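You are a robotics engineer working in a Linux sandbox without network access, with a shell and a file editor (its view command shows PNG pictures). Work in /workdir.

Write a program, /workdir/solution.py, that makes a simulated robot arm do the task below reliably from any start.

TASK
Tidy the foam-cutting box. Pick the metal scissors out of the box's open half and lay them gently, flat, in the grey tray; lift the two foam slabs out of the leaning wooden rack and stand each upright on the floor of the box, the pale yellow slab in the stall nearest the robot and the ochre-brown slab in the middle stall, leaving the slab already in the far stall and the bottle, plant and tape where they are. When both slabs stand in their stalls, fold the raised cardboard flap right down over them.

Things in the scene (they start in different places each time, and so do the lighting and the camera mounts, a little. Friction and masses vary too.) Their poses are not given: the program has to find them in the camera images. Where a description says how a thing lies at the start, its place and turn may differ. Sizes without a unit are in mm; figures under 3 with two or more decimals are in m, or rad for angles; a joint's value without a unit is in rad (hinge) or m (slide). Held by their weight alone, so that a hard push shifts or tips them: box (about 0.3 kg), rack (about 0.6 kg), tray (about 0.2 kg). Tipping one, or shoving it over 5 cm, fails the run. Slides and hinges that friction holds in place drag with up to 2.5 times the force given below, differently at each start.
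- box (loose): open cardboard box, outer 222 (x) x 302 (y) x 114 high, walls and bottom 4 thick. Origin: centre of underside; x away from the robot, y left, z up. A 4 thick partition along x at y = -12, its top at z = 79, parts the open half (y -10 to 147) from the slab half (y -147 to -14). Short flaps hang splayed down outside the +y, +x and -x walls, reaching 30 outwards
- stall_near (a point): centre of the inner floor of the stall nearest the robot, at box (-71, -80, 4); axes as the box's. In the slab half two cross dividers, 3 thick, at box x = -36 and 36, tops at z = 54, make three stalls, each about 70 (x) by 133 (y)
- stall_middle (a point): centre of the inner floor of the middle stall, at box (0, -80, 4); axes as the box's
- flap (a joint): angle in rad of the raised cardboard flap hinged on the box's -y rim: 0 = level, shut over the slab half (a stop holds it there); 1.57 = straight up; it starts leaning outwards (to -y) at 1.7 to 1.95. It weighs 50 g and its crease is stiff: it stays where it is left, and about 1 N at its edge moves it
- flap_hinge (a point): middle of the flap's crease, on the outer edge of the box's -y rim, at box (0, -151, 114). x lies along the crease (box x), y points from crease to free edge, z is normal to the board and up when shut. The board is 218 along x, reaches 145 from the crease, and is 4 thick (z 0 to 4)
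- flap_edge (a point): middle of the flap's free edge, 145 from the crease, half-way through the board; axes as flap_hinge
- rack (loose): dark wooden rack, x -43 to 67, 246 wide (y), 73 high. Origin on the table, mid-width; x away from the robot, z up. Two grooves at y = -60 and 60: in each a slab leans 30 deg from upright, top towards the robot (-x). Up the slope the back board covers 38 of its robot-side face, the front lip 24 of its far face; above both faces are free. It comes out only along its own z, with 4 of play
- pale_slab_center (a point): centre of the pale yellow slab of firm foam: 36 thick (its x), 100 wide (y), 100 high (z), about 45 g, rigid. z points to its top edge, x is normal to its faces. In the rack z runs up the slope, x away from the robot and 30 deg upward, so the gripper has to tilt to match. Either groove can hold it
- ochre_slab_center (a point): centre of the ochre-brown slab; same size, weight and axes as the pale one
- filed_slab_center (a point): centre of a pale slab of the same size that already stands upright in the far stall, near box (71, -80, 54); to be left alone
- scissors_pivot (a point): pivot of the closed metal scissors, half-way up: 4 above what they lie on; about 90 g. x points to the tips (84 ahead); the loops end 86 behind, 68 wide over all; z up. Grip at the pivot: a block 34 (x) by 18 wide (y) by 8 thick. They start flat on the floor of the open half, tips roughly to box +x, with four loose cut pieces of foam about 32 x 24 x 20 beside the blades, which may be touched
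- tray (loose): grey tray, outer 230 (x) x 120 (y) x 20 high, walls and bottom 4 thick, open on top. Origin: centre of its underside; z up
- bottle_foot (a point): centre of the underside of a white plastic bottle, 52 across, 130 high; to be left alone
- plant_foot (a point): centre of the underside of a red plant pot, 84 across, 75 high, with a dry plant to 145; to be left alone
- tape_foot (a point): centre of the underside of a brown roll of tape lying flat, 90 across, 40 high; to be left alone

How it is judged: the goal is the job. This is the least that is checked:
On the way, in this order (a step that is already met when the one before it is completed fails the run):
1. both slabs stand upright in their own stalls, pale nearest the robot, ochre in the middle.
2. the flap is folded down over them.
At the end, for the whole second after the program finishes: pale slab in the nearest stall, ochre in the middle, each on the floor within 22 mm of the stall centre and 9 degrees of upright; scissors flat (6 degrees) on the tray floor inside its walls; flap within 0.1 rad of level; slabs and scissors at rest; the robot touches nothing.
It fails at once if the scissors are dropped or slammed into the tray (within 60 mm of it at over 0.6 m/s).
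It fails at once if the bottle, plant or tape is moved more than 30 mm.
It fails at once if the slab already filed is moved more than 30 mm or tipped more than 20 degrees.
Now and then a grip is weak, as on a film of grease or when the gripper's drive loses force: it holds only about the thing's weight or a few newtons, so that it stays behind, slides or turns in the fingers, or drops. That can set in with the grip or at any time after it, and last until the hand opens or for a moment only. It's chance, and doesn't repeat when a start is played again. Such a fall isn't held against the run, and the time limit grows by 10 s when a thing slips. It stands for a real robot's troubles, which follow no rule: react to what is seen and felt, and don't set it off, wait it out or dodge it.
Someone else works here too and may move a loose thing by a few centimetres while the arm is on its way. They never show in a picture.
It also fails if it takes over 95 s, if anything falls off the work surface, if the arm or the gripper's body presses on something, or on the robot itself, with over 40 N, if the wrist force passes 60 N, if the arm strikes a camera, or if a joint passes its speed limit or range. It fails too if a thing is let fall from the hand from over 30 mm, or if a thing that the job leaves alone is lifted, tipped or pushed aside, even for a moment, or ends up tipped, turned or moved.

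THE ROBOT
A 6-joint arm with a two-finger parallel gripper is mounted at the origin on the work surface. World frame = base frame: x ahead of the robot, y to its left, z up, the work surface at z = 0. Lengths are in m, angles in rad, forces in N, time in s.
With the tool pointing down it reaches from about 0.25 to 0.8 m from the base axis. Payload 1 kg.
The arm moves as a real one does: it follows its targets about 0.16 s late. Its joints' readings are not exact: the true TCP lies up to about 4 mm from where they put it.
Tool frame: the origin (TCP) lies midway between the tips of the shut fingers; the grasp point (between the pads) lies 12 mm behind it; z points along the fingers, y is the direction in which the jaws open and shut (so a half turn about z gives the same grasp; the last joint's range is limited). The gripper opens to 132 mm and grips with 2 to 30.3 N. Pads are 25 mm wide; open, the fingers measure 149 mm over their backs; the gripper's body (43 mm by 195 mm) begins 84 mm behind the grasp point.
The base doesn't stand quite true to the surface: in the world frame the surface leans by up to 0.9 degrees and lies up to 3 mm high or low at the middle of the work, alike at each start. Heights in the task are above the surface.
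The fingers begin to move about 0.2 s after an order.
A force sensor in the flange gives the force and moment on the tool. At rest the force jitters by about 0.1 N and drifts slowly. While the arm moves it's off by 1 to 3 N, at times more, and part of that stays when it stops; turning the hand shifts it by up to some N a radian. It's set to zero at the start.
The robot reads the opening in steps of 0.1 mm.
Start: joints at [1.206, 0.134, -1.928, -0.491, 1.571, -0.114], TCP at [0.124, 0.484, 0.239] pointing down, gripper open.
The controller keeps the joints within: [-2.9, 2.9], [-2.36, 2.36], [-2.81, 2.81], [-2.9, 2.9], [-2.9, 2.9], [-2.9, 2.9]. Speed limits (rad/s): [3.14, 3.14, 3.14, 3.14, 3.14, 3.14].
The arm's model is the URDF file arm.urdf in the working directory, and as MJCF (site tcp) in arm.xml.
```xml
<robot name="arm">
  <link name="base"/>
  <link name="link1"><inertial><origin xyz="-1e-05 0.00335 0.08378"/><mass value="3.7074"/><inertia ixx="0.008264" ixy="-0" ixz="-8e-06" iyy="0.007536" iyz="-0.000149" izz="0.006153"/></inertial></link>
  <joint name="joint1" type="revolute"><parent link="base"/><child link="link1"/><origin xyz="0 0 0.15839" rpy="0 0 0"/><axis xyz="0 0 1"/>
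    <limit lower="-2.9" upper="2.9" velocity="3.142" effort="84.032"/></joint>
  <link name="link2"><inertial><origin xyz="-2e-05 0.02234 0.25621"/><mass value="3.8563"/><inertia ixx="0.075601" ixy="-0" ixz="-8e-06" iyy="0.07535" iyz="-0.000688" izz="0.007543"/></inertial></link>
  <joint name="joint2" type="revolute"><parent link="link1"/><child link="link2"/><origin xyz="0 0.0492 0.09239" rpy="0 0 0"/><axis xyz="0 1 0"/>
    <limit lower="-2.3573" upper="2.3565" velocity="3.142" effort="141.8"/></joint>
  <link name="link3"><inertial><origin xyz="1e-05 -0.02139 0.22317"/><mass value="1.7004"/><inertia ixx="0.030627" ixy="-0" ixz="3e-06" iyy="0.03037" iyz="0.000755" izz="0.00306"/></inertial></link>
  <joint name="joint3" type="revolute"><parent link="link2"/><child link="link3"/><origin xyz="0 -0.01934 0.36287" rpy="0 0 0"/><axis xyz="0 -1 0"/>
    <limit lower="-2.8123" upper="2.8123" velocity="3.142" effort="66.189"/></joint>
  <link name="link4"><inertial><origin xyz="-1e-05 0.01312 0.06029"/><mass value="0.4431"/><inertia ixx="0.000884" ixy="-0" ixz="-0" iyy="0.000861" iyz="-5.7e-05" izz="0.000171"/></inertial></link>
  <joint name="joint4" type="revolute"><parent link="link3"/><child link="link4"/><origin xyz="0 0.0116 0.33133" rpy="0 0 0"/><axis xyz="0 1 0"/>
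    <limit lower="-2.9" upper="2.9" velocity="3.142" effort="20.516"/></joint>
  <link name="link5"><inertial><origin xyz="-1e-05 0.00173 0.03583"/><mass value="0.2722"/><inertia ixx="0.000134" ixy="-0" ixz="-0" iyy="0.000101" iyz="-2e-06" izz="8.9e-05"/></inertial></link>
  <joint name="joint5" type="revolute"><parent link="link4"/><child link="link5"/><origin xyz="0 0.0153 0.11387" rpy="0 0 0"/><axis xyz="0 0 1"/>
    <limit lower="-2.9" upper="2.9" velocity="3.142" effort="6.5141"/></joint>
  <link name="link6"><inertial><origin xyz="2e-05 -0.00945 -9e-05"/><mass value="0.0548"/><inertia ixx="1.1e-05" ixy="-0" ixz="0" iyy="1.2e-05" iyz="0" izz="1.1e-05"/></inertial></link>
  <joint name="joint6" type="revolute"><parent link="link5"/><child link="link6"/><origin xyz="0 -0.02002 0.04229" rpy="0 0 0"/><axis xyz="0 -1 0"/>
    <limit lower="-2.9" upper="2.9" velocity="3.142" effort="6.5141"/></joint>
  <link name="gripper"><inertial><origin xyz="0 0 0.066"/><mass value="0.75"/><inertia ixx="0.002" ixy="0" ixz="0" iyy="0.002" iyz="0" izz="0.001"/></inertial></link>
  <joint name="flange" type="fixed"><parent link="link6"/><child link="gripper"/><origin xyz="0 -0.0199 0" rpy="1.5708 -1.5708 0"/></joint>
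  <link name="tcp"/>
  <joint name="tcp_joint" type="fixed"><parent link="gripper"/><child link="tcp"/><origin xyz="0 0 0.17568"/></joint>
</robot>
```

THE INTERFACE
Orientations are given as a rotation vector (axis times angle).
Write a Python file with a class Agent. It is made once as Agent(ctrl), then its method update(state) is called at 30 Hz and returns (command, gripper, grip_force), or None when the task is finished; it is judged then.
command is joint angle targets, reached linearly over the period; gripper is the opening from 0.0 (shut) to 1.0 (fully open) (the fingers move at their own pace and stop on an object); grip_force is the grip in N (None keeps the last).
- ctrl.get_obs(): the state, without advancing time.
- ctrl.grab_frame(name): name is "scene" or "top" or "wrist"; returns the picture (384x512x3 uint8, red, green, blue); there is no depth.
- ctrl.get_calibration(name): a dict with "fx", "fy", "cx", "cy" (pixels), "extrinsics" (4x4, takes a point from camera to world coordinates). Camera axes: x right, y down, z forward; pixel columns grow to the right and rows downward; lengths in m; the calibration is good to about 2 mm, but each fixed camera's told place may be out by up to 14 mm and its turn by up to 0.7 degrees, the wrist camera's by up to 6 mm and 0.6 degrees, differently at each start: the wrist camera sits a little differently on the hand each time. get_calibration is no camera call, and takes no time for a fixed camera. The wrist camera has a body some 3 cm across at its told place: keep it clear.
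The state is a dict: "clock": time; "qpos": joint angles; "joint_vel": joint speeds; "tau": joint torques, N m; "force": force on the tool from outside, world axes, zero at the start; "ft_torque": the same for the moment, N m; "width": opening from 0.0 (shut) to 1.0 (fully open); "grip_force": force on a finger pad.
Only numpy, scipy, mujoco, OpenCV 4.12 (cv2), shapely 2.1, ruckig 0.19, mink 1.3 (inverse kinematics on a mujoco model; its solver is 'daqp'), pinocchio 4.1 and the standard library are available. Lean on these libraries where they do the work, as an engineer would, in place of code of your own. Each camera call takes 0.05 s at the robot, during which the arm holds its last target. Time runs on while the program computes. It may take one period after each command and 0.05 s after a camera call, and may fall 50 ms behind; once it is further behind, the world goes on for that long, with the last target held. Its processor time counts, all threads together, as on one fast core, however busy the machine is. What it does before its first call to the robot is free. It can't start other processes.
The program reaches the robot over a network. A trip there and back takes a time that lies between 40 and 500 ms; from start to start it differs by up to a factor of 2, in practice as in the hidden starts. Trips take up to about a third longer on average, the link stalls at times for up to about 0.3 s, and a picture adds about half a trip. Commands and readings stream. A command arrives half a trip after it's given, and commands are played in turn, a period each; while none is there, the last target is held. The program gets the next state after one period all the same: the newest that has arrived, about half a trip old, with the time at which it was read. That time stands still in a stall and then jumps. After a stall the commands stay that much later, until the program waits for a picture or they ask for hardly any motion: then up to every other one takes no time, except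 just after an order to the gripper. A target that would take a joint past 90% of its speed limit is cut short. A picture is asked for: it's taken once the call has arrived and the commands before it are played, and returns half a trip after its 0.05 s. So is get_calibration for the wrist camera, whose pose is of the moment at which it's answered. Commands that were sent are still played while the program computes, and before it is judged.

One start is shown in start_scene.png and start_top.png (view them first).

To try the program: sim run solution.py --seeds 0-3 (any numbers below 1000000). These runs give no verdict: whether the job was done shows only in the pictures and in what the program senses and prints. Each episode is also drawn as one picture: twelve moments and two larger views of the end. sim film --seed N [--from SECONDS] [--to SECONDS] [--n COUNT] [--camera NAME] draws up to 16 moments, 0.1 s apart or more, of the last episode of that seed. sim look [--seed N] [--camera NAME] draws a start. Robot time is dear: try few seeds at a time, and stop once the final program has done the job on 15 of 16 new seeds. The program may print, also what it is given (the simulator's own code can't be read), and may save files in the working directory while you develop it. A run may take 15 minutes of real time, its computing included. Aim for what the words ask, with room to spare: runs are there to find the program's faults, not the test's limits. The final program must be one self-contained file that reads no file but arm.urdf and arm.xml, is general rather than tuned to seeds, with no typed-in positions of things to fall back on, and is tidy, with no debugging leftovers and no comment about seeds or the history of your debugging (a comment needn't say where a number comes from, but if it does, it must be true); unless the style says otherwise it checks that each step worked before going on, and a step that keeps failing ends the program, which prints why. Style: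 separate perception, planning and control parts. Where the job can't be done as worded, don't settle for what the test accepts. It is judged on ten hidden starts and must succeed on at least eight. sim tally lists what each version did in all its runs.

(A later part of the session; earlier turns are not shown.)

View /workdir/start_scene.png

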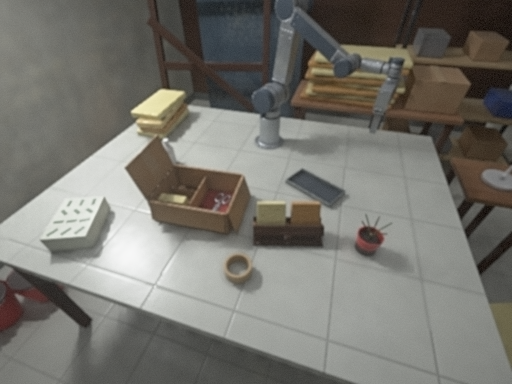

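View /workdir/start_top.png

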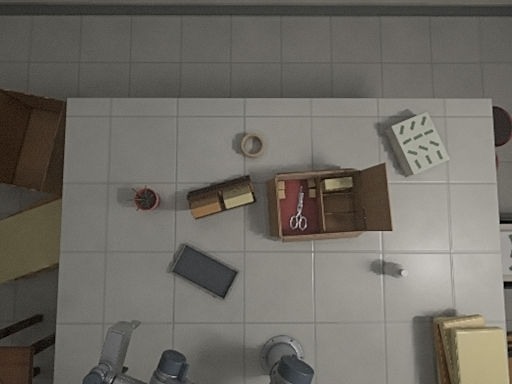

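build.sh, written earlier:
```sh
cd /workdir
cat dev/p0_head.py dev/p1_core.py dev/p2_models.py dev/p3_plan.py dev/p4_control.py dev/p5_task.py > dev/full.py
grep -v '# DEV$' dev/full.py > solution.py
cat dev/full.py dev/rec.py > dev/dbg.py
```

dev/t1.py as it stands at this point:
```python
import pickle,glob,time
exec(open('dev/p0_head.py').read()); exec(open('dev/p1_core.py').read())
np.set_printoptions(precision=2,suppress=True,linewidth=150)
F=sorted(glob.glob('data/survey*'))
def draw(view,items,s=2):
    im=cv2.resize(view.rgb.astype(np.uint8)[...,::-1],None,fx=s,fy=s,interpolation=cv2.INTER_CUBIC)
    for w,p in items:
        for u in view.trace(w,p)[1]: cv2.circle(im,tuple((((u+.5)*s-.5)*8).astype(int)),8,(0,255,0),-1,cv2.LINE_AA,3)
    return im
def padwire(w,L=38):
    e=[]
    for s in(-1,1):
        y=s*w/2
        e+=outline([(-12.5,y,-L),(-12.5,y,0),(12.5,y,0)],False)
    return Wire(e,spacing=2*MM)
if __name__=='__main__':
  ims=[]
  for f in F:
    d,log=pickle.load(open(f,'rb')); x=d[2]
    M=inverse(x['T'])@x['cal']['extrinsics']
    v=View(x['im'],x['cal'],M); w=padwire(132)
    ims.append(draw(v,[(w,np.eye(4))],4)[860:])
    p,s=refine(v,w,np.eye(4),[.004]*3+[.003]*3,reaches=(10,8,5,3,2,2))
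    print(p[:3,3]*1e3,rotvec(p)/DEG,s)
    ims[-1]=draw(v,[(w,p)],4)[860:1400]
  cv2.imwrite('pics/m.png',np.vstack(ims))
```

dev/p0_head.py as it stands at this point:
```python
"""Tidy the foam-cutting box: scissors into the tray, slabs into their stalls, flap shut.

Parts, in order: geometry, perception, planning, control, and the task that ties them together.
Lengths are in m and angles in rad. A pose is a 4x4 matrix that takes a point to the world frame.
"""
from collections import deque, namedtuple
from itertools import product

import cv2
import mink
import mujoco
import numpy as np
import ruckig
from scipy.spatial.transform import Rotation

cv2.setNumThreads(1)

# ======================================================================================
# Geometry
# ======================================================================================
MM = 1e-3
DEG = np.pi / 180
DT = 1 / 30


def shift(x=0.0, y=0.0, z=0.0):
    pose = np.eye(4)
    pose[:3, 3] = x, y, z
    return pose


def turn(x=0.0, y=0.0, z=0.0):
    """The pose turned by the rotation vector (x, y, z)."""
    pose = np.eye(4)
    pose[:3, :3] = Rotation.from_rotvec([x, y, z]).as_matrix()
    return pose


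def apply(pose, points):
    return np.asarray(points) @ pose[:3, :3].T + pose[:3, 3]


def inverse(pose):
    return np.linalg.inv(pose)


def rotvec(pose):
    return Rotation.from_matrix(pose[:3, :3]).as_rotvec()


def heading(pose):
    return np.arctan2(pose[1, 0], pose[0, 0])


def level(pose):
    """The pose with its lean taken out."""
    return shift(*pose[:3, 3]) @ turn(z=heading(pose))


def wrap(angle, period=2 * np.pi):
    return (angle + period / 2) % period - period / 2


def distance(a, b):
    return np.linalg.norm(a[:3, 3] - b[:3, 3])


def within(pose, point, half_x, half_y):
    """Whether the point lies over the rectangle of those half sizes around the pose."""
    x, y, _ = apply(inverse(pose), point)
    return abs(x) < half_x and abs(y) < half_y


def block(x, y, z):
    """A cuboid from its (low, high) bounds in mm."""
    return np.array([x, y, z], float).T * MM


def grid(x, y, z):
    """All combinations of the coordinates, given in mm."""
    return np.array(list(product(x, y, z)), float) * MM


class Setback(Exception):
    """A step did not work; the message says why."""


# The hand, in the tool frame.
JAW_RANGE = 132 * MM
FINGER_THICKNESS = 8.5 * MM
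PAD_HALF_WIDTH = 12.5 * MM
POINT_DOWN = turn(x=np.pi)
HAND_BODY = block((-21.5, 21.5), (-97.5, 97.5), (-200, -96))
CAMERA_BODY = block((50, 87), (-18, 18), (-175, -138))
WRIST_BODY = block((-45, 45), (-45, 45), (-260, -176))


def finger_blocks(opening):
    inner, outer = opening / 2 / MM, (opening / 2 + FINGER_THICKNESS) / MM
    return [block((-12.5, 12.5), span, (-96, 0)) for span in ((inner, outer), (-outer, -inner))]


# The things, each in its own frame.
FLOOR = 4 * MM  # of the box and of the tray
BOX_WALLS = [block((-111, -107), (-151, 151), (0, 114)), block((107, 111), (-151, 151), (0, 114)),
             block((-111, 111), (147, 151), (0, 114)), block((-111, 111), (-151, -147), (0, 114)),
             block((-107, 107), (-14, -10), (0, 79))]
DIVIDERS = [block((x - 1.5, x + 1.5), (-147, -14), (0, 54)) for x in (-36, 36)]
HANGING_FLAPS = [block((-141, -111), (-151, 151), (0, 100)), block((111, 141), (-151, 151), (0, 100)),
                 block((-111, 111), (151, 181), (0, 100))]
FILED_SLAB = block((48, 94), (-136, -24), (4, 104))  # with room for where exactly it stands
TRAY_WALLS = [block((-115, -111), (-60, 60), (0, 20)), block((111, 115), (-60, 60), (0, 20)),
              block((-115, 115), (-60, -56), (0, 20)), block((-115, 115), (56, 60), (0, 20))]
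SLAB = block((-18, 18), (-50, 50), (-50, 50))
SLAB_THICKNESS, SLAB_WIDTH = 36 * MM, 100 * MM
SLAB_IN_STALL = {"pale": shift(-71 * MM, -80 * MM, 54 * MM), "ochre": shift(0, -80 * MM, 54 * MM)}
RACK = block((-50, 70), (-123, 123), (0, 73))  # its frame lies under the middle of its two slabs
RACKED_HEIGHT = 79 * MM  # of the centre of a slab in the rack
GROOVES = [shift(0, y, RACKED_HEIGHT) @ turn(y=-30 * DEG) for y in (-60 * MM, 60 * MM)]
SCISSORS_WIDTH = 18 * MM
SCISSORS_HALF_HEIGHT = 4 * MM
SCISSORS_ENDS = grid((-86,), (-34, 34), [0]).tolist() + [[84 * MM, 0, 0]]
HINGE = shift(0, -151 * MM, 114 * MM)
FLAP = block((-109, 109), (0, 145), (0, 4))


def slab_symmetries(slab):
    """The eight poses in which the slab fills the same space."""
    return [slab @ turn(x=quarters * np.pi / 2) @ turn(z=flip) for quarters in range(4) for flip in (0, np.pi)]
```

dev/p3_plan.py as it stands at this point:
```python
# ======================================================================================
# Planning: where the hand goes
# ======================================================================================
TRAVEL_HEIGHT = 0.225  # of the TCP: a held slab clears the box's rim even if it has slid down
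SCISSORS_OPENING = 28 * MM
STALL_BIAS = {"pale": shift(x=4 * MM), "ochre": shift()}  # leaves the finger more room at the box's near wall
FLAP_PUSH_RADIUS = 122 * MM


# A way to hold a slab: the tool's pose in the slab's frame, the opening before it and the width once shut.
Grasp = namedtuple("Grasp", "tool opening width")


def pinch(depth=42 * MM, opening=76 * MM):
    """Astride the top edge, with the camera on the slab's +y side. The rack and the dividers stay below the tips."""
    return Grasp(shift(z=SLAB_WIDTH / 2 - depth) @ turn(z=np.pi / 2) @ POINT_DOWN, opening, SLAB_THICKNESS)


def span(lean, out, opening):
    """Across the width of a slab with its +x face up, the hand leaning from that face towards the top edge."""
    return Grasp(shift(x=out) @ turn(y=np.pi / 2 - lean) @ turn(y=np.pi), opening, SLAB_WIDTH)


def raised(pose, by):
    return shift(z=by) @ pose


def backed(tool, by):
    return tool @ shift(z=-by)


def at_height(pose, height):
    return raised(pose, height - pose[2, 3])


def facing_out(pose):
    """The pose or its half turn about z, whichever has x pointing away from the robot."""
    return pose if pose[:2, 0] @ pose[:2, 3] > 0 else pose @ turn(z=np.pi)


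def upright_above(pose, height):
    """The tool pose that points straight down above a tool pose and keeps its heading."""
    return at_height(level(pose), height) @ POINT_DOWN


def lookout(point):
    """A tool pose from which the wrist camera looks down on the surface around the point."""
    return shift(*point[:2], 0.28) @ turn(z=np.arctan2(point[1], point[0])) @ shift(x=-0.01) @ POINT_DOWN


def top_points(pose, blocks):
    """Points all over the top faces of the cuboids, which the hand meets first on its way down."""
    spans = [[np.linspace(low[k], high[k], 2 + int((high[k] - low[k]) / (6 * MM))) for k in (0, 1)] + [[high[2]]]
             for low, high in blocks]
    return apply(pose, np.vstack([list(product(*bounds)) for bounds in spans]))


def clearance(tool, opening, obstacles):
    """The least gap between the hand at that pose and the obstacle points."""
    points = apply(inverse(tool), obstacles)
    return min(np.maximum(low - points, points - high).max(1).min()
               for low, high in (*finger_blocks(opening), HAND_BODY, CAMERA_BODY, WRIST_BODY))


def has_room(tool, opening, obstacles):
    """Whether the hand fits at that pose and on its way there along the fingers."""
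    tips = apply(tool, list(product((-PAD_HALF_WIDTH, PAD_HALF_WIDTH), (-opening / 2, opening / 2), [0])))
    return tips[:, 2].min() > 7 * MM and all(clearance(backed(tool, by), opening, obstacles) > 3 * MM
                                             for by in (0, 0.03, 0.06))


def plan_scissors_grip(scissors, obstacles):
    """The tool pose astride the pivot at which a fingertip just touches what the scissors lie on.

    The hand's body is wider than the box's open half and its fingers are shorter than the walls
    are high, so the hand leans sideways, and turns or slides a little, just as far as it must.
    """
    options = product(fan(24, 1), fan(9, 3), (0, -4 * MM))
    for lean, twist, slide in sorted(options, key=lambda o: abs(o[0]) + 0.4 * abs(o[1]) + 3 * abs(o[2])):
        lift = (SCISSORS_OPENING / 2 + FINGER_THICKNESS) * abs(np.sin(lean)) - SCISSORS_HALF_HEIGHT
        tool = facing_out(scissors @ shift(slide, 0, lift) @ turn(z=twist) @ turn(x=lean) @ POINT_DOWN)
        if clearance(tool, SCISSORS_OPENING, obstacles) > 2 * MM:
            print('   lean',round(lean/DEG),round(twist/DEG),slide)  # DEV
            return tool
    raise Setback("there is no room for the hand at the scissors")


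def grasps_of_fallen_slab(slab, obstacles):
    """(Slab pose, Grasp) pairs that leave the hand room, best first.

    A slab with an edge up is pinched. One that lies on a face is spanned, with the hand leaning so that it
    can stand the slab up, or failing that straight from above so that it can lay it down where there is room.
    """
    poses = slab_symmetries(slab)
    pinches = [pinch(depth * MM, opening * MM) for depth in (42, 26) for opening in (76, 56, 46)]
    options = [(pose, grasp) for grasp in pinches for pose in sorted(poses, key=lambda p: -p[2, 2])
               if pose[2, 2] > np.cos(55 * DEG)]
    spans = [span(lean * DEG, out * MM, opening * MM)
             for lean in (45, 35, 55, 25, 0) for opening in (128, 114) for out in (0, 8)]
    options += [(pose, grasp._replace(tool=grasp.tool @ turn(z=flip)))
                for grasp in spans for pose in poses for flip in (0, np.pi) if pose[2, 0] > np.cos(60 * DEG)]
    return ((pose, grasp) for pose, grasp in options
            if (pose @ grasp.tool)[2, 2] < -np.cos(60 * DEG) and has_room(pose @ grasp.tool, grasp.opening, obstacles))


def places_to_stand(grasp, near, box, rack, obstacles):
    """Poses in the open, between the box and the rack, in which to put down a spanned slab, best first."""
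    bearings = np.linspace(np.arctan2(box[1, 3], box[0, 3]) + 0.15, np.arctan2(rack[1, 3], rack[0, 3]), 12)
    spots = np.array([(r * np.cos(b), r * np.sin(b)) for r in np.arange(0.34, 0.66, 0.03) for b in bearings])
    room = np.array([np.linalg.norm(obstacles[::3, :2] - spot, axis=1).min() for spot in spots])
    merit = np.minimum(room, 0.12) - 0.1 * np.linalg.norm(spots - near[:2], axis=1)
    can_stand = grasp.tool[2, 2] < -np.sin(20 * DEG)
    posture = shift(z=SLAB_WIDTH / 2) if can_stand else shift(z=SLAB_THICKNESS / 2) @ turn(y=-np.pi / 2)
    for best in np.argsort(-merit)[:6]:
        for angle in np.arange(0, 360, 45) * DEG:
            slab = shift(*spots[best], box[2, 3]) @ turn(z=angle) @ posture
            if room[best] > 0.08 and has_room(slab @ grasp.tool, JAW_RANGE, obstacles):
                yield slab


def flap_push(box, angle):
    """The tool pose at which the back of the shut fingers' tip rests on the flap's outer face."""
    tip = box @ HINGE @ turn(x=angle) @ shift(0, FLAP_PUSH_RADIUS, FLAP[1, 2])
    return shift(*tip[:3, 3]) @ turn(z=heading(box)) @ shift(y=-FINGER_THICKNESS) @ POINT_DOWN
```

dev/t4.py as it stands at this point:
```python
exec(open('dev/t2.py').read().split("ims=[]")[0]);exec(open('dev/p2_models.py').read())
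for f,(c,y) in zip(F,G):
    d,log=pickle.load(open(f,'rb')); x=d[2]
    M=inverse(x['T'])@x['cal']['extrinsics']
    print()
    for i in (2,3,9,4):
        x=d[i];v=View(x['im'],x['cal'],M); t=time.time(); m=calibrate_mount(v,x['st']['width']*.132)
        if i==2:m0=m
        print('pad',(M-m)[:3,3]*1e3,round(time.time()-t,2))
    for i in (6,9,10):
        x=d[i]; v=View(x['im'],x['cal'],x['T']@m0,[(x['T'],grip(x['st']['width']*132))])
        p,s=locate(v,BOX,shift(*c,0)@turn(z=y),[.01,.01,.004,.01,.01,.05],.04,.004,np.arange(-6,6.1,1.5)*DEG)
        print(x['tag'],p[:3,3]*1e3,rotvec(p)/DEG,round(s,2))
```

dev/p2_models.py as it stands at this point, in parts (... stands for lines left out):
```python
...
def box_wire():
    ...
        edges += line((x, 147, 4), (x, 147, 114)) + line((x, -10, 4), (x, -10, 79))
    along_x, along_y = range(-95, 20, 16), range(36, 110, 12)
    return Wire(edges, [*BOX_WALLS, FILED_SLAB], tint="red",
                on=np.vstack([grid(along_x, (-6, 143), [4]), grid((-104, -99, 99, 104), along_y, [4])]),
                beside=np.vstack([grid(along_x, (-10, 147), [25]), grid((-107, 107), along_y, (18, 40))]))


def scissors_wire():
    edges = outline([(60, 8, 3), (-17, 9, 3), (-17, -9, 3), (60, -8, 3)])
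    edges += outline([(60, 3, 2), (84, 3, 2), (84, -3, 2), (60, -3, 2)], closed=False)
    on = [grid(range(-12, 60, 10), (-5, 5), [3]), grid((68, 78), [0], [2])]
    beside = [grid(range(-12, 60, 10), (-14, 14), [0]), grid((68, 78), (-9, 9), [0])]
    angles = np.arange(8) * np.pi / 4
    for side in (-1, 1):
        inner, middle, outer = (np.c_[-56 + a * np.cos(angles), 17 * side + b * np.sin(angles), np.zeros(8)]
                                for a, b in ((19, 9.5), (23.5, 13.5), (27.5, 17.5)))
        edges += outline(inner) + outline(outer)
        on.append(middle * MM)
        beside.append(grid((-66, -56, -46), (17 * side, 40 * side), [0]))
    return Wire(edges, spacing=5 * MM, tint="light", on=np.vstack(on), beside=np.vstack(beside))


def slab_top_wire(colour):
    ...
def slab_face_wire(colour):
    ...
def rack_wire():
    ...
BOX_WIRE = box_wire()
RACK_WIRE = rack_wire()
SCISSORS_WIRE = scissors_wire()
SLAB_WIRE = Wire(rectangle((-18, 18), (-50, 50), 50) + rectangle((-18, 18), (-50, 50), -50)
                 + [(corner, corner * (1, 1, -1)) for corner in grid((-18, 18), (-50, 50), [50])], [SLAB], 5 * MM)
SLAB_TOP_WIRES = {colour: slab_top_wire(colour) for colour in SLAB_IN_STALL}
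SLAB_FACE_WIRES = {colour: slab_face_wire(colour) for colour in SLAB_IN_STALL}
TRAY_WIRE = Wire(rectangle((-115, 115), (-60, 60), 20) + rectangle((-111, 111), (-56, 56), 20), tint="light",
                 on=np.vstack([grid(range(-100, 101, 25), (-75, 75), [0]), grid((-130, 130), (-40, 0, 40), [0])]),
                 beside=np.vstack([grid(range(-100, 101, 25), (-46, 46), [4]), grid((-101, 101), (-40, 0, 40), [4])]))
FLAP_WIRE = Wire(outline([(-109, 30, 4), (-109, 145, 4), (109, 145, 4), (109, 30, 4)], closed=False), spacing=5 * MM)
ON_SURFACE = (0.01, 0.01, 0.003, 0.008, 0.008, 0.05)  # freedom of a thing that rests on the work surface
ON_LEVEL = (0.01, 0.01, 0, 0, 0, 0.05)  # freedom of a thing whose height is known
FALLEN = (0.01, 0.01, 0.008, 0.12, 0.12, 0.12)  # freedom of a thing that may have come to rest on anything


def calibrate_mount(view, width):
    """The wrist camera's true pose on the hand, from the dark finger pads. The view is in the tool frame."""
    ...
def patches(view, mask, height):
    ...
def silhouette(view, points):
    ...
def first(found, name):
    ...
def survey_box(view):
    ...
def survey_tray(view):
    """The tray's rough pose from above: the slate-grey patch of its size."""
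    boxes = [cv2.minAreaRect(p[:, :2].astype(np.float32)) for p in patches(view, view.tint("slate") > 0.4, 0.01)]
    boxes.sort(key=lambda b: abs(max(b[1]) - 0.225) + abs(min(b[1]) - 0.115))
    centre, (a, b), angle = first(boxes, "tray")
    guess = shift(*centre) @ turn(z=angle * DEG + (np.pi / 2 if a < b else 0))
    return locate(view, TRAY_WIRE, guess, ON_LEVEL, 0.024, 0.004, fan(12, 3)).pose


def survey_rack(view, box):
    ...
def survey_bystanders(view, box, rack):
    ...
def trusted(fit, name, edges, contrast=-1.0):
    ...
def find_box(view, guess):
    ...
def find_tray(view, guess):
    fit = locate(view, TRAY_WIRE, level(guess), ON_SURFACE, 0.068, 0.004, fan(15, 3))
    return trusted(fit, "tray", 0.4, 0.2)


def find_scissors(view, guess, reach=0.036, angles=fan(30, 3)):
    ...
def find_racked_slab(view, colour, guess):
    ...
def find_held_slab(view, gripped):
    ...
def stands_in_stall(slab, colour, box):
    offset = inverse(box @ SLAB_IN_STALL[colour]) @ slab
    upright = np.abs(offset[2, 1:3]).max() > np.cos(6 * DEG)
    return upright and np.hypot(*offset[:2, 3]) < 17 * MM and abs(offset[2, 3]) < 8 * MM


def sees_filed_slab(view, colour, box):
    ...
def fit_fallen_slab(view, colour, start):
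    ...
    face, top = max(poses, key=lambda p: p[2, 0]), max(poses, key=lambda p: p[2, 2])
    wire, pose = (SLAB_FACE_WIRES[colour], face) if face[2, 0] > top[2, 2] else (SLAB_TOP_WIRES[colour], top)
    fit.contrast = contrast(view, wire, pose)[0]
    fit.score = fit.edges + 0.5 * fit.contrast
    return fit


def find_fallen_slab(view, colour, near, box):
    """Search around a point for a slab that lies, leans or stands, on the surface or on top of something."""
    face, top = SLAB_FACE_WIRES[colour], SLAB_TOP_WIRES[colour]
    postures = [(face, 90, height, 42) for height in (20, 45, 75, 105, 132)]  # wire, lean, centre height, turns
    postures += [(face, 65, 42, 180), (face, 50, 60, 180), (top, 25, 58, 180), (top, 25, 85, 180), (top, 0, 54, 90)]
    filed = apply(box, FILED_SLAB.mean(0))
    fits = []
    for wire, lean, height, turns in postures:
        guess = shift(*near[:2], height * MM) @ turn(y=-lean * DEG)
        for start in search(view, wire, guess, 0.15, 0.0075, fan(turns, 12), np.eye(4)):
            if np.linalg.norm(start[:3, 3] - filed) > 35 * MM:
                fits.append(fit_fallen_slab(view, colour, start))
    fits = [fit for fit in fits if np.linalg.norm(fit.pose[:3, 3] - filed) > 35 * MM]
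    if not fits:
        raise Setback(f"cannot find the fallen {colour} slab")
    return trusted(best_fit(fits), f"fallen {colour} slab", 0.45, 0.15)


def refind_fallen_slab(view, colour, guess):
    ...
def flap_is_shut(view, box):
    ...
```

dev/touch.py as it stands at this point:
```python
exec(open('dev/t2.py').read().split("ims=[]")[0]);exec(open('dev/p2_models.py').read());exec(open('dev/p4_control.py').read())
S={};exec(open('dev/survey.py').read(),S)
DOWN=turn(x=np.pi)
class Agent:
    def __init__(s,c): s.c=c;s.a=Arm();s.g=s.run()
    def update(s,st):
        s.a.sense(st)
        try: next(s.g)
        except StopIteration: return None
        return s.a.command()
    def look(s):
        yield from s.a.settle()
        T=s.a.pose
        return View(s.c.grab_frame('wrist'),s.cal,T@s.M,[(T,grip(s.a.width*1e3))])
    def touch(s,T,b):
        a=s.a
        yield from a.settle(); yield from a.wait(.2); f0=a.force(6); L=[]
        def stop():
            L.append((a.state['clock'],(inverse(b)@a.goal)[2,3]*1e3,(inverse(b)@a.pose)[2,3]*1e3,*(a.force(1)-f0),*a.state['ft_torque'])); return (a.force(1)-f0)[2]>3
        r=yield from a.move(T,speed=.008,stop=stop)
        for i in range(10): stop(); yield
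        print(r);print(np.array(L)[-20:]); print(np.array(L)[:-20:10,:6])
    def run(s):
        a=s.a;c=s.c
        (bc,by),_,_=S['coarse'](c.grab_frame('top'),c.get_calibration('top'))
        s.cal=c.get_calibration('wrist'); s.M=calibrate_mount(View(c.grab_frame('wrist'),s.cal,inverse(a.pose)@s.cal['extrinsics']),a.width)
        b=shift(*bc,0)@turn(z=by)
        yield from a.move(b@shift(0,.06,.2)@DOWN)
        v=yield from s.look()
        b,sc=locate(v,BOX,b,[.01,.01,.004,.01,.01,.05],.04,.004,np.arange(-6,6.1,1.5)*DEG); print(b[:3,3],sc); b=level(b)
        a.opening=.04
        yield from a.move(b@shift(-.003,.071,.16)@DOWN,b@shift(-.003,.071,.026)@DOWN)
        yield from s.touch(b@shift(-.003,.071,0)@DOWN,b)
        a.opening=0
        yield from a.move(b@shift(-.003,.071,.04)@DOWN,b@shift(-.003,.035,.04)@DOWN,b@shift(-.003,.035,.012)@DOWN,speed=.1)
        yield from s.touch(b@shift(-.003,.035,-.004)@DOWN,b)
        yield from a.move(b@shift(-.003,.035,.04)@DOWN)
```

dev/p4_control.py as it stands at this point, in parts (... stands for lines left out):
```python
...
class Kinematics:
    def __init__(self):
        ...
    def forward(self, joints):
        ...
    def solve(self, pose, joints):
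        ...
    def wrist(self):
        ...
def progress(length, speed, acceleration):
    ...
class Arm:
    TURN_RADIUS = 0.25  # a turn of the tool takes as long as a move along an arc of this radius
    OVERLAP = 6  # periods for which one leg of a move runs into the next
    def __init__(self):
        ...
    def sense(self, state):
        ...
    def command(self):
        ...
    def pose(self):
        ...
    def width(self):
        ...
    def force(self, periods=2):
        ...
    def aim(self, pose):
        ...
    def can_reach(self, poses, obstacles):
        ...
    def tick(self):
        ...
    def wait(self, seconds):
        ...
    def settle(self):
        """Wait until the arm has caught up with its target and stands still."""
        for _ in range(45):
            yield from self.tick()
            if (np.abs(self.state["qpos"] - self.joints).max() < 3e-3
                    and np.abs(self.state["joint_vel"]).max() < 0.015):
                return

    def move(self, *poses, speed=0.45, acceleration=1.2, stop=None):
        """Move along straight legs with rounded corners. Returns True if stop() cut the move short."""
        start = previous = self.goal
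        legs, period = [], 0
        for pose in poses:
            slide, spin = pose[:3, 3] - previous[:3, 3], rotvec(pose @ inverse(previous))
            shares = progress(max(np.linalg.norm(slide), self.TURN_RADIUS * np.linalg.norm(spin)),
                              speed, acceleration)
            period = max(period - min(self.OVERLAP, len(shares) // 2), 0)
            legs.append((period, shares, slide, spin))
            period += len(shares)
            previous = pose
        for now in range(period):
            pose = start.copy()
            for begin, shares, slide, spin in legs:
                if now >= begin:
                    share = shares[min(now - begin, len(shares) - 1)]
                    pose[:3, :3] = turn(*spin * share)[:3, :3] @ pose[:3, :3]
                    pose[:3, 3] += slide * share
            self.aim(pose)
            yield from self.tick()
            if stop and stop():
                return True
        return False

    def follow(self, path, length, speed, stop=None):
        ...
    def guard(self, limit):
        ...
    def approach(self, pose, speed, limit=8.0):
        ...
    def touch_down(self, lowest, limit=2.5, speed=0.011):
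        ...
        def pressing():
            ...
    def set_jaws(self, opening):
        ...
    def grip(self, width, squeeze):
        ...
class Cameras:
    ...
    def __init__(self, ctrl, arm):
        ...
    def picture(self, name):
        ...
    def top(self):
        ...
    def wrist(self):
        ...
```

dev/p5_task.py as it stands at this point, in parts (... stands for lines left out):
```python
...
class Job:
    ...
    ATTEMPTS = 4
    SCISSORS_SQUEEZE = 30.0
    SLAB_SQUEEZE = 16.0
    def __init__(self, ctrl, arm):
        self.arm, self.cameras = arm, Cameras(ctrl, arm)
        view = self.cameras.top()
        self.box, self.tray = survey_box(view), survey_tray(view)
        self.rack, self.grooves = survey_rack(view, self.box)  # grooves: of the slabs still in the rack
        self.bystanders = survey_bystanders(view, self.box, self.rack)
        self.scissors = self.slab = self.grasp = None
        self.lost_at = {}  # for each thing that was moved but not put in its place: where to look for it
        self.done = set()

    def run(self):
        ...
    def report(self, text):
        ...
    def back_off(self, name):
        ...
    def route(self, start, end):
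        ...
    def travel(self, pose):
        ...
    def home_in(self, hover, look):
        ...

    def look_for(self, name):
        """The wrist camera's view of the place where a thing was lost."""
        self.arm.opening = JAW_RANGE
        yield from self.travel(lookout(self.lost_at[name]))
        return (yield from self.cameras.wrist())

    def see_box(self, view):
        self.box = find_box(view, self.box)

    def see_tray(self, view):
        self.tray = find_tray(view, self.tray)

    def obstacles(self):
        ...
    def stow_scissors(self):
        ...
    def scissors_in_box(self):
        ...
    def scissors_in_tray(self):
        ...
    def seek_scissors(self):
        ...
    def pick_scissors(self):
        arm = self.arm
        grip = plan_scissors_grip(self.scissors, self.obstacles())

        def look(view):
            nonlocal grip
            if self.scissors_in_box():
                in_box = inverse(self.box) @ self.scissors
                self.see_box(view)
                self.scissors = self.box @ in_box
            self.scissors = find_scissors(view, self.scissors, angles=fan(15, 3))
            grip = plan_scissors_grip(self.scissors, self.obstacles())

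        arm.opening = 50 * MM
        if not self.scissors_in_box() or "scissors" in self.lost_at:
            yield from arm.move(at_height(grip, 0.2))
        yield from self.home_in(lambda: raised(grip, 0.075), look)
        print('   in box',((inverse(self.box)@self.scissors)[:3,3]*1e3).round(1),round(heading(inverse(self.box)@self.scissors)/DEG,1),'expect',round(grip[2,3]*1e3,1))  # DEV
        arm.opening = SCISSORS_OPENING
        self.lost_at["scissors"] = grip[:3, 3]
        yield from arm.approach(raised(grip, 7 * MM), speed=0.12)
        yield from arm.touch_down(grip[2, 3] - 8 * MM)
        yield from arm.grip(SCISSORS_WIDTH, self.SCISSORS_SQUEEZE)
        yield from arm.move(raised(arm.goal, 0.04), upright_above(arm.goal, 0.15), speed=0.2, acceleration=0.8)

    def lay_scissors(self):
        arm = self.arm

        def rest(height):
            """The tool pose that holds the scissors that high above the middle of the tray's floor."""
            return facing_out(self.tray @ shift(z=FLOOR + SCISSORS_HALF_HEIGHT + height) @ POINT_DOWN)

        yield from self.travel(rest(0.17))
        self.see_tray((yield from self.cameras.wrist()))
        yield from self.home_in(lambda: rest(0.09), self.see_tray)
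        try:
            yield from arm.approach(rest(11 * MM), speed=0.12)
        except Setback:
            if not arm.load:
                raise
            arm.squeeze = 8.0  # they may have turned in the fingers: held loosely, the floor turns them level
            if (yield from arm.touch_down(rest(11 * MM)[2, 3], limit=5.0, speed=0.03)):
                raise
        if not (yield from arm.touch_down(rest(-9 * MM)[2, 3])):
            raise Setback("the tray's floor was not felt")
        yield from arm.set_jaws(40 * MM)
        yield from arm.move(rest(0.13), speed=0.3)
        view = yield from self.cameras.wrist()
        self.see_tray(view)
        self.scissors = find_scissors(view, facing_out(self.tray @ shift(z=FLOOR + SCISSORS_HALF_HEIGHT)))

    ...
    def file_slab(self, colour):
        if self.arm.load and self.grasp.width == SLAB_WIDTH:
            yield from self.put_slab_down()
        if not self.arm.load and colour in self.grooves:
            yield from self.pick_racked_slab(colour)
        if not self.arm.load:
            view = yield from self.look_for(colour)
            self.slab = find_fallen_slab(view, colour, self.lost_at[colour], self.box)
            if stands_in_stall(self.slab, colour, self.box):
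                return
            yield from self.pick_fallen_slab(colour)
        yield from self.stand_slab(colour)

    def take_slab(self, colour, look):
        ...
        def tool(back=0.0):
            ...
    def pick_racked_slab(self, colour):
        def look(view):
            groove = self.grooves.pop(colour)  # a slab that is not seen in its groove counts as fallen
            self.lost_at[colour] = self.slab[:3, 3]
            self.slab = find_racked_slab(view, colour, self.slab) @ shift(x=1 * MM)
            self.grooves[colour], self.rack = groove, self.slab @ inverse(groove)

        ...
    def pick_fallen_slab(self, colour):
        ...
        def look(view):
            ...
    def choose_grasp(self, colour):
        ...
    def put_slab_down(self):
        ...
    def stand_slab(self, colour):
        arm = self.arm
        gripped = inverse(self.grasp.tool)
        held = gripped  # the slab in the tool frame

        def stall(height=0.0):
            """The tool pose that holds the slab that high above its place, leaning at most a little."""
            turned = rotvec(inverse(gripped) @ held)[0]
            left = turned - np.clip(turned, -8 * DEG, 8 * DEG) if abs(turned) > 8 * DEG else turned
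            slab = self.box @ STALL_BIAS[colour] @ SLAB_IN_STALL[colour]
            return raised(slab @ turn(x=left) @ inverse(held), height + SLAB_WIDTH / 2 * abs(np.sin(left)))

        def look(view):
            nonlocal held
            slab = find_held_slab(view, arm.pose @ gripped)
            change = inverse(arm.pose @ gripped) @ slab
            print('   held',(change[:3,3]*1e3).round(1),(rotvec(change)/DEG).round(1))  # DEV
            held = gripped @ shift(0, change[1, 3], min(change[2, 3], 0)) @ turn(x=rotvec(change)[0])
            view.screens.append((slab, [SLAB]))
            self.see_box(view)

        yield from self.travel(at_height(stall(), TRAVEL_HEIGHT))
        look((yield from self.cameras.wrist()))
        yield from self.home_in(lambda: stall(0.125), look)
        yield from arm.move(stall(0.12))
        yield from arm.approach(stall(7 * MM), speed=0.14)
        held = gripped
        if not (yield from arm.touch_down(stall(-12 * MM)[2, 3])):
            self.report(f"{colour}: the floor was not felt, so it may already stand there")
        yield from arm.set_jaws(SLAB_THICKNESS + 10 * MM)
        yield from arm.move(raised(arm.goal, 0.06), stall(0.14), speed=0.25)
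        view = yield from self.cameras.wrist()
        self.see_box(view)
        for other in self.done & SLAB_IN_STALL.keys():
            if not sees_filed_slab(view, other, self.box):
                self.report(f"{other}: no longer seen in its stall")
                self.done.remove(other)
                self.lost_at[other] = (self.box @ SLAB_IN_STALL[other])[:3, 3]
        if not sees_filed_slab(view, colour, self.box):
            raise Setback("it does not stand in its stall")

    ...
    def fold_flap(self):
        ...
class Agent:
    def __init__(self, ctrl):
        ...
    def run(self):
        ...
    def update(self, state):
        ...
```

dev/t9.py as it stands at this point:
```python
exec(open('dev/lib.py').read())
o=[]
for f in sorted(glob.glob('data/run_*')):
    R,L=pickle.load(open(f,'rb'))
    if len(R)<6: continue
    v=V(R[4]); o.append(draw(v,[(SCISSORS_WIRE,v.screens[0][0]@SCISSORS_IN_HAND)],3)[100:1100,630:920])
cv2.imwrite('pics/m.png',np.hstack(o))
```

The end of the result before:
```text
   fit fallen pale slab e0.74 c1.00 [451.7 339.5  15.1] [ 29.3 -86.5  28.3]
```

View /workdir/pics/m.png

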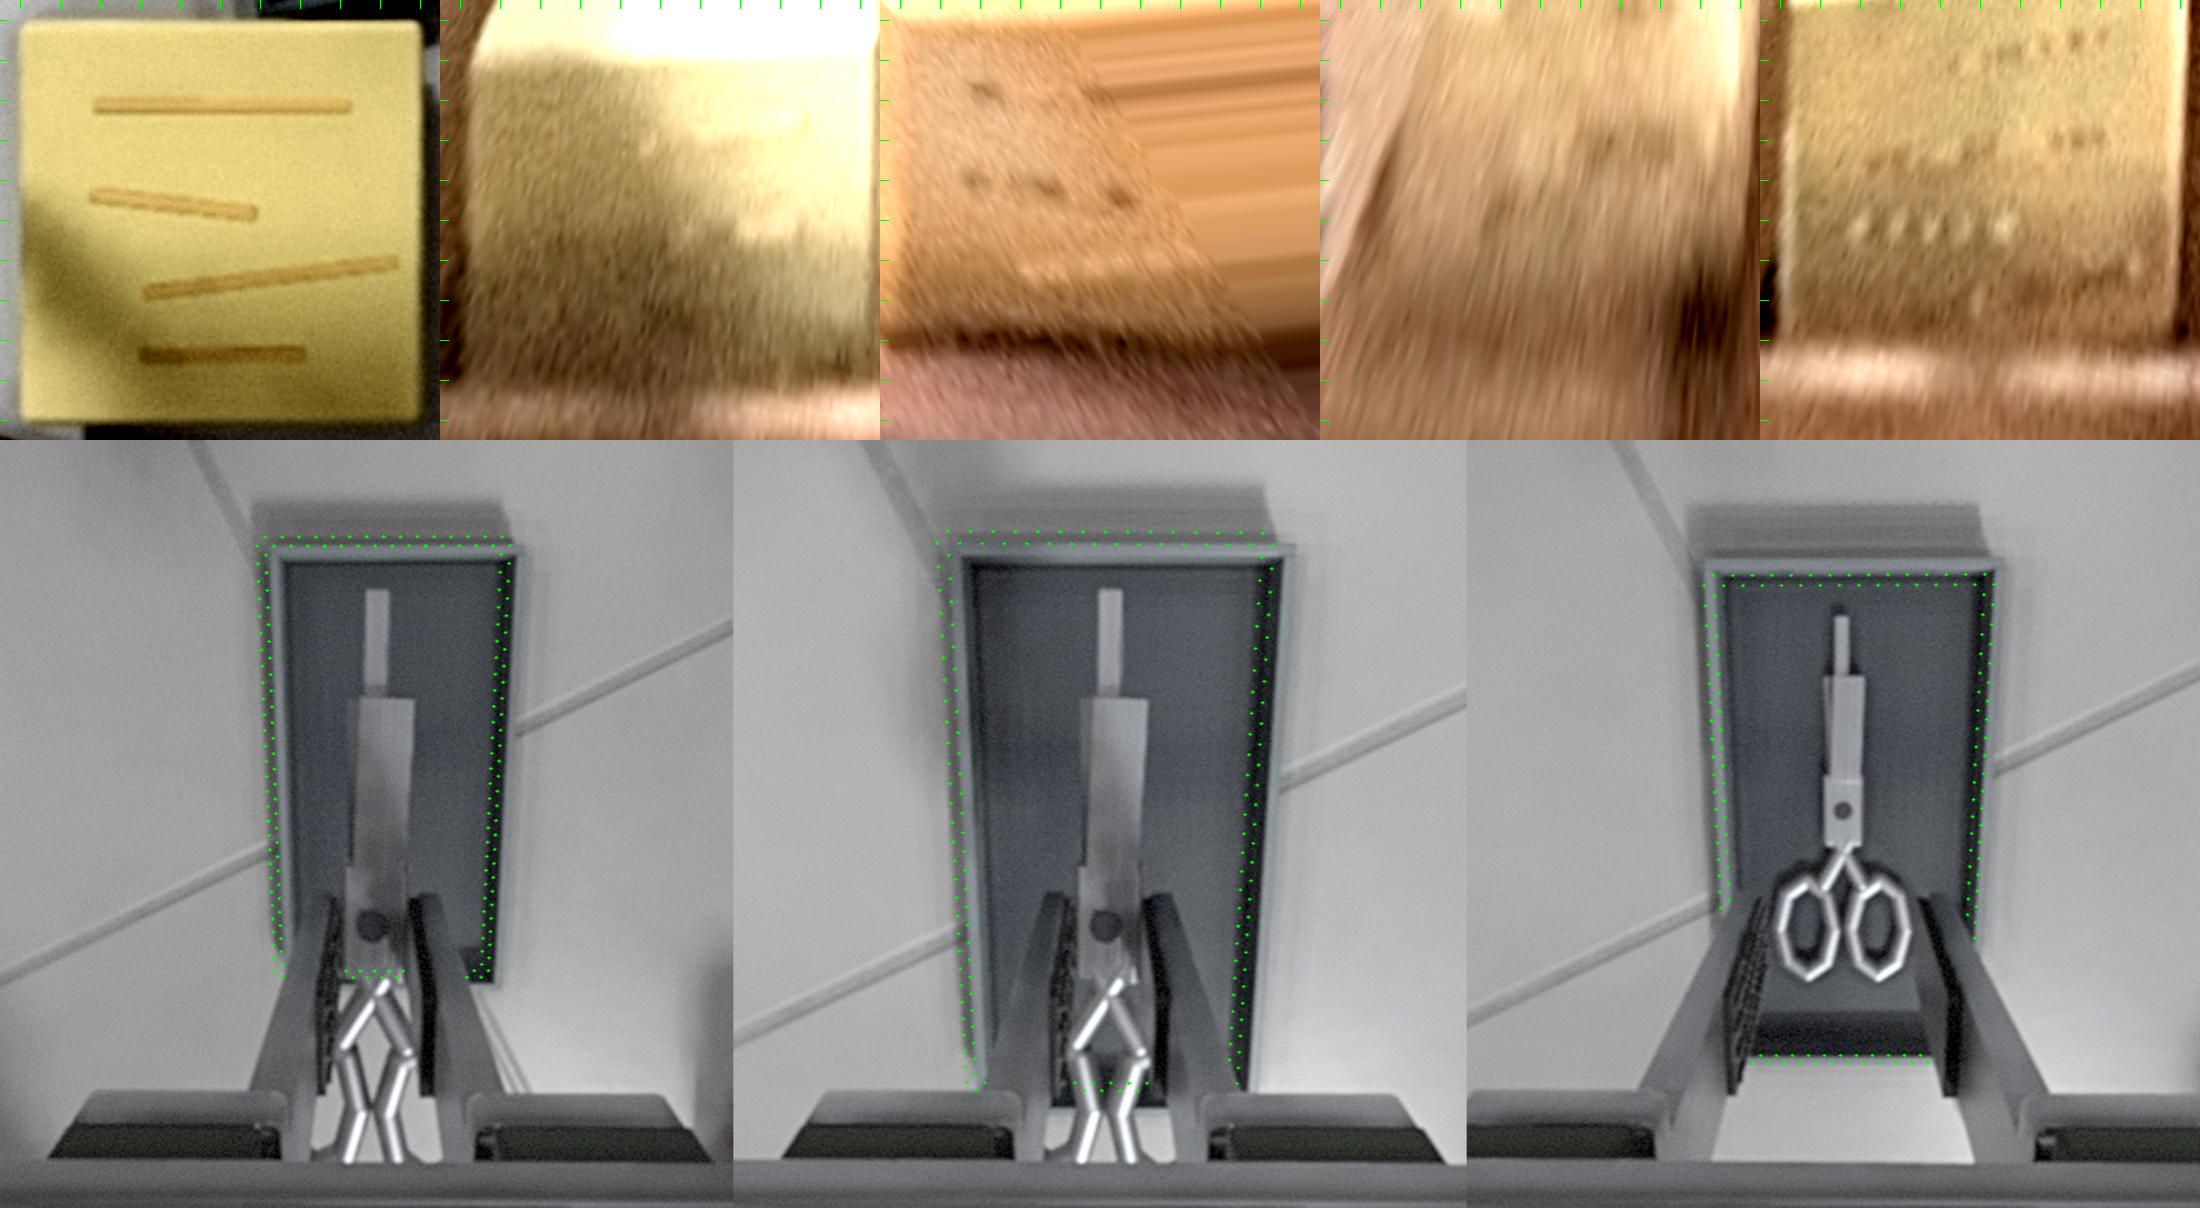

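```bash
cd /workdir; python - <<'E'
exec(open('dev/sub.py').read())
sub('dev/p0_head.py',[('RACKED_HEIGHT = 79','RACKED_HEIGHT = 78'),
('def level(pose):','''def raised(pose, by):
    return shift(z=by) @ pose


def at_height(pose, height):
    return raised(pose, height - pose[2, 3])


def level(pose):''')])
sub('dev/p3_plan.py',[(('def raised','def backed'),''),(('def at_height','def facing_out'),''),
('shift(x=4 * MM)','shift(x=3 * MM)'),('def pinch(depth=42','def pinch(depth=39'),('for depth in (42, 26)','for depth in (39, 26)'),
(('    spans = [span(','    return ((pose'),'''    faces_up = [pose for pose in poses if pose[2, 0] > np.cos(60 * DEG)]
    top_kept = [pose for pose in faces_up if pose[:3, 2] @ slab[:3, 2] > 0.5]
    for choices, leans in ((top_kept, (45, 35, 55, 25)), (faces_up, (45, 35, 55, 25, 0))):
        for lean, opening, out, pose, flip in product(leans, (128, 114), (0, 8), choices, (0, np.pi)):
            options.append((pose, span(lean * DEG, out * MM, opening * MM, flip)))
'''),
('''def span(lean, out, opening):''','''def span(lean, out, opening, flip):'''),
('turn(y=np.pi / 2 - lean) @ turn(y=np.pi), opening','turn(y=-np.pi / 2 - lean) @ turn(z=flip), opening'),
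])
sub('dev/p2_models.py',[
(('TRAY_WIRE =','FLAP_WIRE'),'TRAY_WIRE = tray_wire()\n'),
('def scissors_wire():','''def tray_wire():
    """The rim and the floor's border; the surface around the tray is lighter than its floor."""
    edges = rectangle((-115, 115), (-60, 60), 20) + rectangle((-111, 111), (-56, 56), 20)
    edges += rectangle((-111, 111), (-56, 56), 4)
    along, across = range(-100, 101, 25), (-45, -30, 30, 45)
    return Wire(edges, TRAY_WALLS, tint="light",
                on=np.vstack([grid(along, (-72, -63, 63, 72), [20]), grid((-127, -118, 118, 127), across, [20])]),
                beside=np.vstack([grid(along, (-53, -44, 44, 53), [4]), grid((-108, -99, 99, 108), across, [4])]))


def scissors_wire():'''),
('ON_SURFACE = (0.01, 0.01, 0.003,','ON_SURFACE = (0.01, 0.01, 0.002,'),
('TRAY_WIRE, level(guess), ON_SURFACE,','TRAY_WIRE, guess, ON_LEVEL,'),
('np.hypot(*offset[:2, 3]) < 17 * MM','np.hypot(*offset[:2, 3]) < 20 * MM'),
('''    return trusted(best_fit(fits), f"fallen {colour} slab", 0.45, 0.15)
''','''    return top_edge_up(view, trusted(best_fit(fits), f"fallen {colour} slab", 0.45, 0.15))
'''),
('def find_fallen_slab(','''def top_edge_up(view, slab):
    """The slab's pose with z towards its top edge, as far as the four slits in its upper face tell."""
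    slits = np.vstack([np.linspace((18, *a), (18, *b), 8) for a, b in SLITS]) * MM

    def darkness(pose, mirror):
        points = slits * (1, mirror, 1)
        below, on, above = (view.sample(view.smooth, view.project(apply(pose, points + (0, 0, z)))[None])[0, :, 2]
                            for z in (-5 * MM, 0, 5 * MM))
        return np.mean((below + above) / 2 - on)

    poses = sorted(slab_symmetries(slab), key=lambda pose: -pose[2, 0])[:4]
    print('   slits',[round(float(max(darkness(p,1),darkness(p,-1))),1) for p in poses])  # DEV
    return max(poses, key=lambda pose: max(darkness(pose, 1), darkness(pose, -1)))


def find_fallen_slab('''),
('ON_SURFACE = (','SLITS = [((-29, 29), (30, 29)), ((-30, 6), (7, 1)), ((-17, -18), (42, -10)), ((-18, -34), (19, -34))]  # ends, (y, z)\nON_SURFACE = ('),
])
sub('dev/p4_control.py',[('speed=0.45, acceleration=1.2','speed=0.45, acceleration=1.6')])
sub('dev/p5_task.py',[
('''        self.scissors = self.slab = self.grasp = None
''','''        self.scissors = self.slab = self.grasp = None
        self.surface = None  # the work surface's height, once the box's floor has been felt
'''),
('''        self.box = find_box(view, self.box)
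''','''        self.box = self.on_surface(find_box(view, self.box))
'''),
('''find_tray(view, self.tray)
''','''find_tray(view, self.on_surface(self.tray))
'''),
('''    def see_box(''','''    def on_surface(self, pose):
        return pose if self.surface is None else at_height(pose, self.surface)

    def see_box('''),
('''        yield from arm.touch_down(grip[2, 3] - 8 * MM)
''','''        touched = yield from arm.touch_down(grip[2, 3] - 9 * MM)
        if touched and self.surface is None:
            self.surface = self.box[2, 3] + arm.goal[2, 3] - grip[2, 3]
            self.box, self.tray, self.rack = map(self.on_surface, (self.box, self.tray, self.rack))
            print('   surface',self.surface)  # DEV
'''),
('self.rack = groove, self.slab @ inverse(groove)','self.rack = groove, self.on_surface(self.slab @ inverse(groove))'),
('''            self.slab = find_fallen_slab(view, colour, self.lost_at[colour], self.box)
            if stands''','''            self.slab = find_fallen_slab(view, colour, self.lost_at[colour], self.box)
            if within(self.box, self.slab[:3, 3], 0.111, 0.151):
                view.screens.append((self.slab, [SLAB]))
                self.box = self.on_surface(refine(view, BOX_WIRE, self.box, ON_SURFACE))
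            if stands'''),
('stall(-12 * MM)','stall(-14 * MM)'),
('approach(stall(7 * MM)','approach(stall(8 * MM)'),
('approach(rest(11 * MM)','approach(rest(10 * MM)'),
('touch_down(rest(11 * MM)','touch_down(rest(10 * MM)'),
])
E
bash dev/build.sh; cat > dev/t9.py <<'E'
exec(open('dev/lib.py').read())
print(span(.5,0,.1,0).tool, shift()@turn(y=np.pi/2-.5)@turn(y=np.pi))
for f in sorted(glob.glob('data/run_*')):
    R,L=pickle.load(open(f,'rb'))
    if len(R)<8: continue
    print(f)
    for i in (4,5,6): 
        g=R[i]['fits'][0][1]
        find_tray(V(R[i]),at_height(level(g),.001))
R,L=load(10716244); v=V(R[9]); t=time.time(); p=find_fallen_slab(v,'pale',np.array([.47,.35,0]),shift(.7,-.02)); print(p,time.time()-t)
E
python dev/t9.py
```

```text
[[-0.48  0.   -0.88  0.  ]
 [ 0.    1.    0.    0.  ]
 [ 0.88  0.   -0.48  0.  ]
 [ 0.    0.    0.    1.  ]] [[-0.48  0.   -0.88  0.  ]
 [ 0.    1.    0.    0.  ]
 [ 0.88  0.   -0.48  0.  ]
 [ 0.    0.    0.    1.  ]]
data/run_10562836.pkl
   fit tray e0.62 c0.64 [386.1 165.1   1. ] [ 0.   0.  56.1]
   fit tray e0.79 c0.63 [386.8 164.9   1. ] [ 0.   0.  56.1]
   fit tray e0.74 c0.65 [386.8 165.    1. ] [ 0.   0.  56.1]
data/run_10716244.pkl
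   fit tray e0.70 c0.51 [283.9 270.1   1. ] [ 0.   0.  50.1]
   fit tray e0.77 c0.59 [284.2 269.7   1. ] [ 0.   0.  50.2]
   fit tray e0.73 c0.57 [284.6 270.1   1. ] [ 0.   0.  50.1]
data/run_10747169.pkl
   fit tray e0.56 c0.69 [331. 258.   1.] [ 0.   0.  63.8]
   fit tray e0.70 c0.65 [329.3 265.6   1. ] [ 0.   0.  63.6]
   fit tray e0.66 c0.65 [329.8 265.5   1. ] [ 0.   0.  63.7]
data/run_10915665.pkl
   fit tray e0.55 c0.59 [444.  188.6   1. ] [ 0.   0.  63.7]
   fit tray e0.74 c0.63 [444.8 188.3   1. ] [ 0.   0.  63.6]
   fit tray e0.73 c0.65 [444.8 188.6   1. ] [ 0.   0.  63.6]
data/run_16371584.pkl
   fit tray e0.64 c0.48 [414.1 105.6   1. ] [ 0.   0.  62.8]
   fit tray e0.68 c0.53 [414.7 105.5   1. ] [ 0.   0.  62.6]
   fit tray e0.63 c0.60 [411.3 107.3   1. ] [ 0.   0.  62.6]
data/run_16371891.pkl
   fit tray e0.58 c0.62 [283.  322.5   1. ] [ 0.   0.  54.9]
   fit tray e0.69 c0.62 [283.9 322.    1. ] [ 0.  0. 55.]
   fit tray e0.70 c0.64 [283.6 322.6   1. ] [ 0.   0.  54.8]
data/run_16647722.pkl
   fit tray e0.61 c0.66 [396.  248.2   1. ] [ 0.   0.  59.7]
   fit tray e0.73 c0.68 [396.1 248.3   1. ] [ 0.   0.  59.7]
   fit tray e0.71 c0.69 [396.3 248.4   1. ] [ 0.   0.  59.8]
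data/run_16647723.pkl
   fit tray e0.81 c0.63 [413.3 257.9   1. ] [ 0.   0.  55.3]
   fit tray e0.74 c0.65 [414.  257.9   1. ] [ 0.   0.  55.4]
   fit tray e0.77 c0.67 [413.8 258.    1. ] [ 0.   0.  55.4]
data/run_16647737.pkl
   fit tray e0.54 c0.53 [436.5  82.    1. ] [ 0.   0.  61.4]
   fit tray e0.69 c0.53 [433.8  83.5   1. ] [ 0.   0.  61.6]
   fit tray e0.66 c0.55 [430.6  85.1   1. ] [ 0.   0.  61.6]
data/run_16698207.pkl
   fit tray e0.57 c0.67 [338.1 302.8   1. ] [ 0.   0.  59.4]
   fit tray e0.74 c0.64 [338.6 303.5   1. ] [ 0.   0.  59.4]
   fit tray e0.71 c0.68 [338.6 303.4   1. ] [ 0.   0.  59.4]
data/run_16725571.pkl
   fit tray e0.68 c0.58 [295.2 332.6   1. ] [ 0.   0.  54.2]
   fit tray e0.74 c0.61 [298.3 331.    1. ] [ 0.   0.  54.2]
   fit tray e0.62 c0.69 [299.6 326.4   1. ] [ 0.   0.  54.3]
data/run_16728247.pkl
   fit tray e0.67 c0.54 [388.6 234.4   1. ] [ 0.   0.  64.1]
   fit tray e0.69 c0.63 [389.1 233.6   1. ] [ 0.  0. 64.]
   fit tray e0.59 c0.61 [389.5 234.2   1. ] [ 0.  0. 64.]
   fit fallen pale slab e0.66 c1.00 [452.  339.3  12.8] [ 26.5 -83.2  30.8]
   slits [13.7, 0.4, -3.1, 0.3]
[[ 0.04 -0.6  -0.8   0.45]
 [ 0.06  0.8  -0.6   0.34]
 [ 1.   -0.03  0.07  0.01]
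 [ 0.    0.    0.    1.  ]] 3.7613794803619385
```

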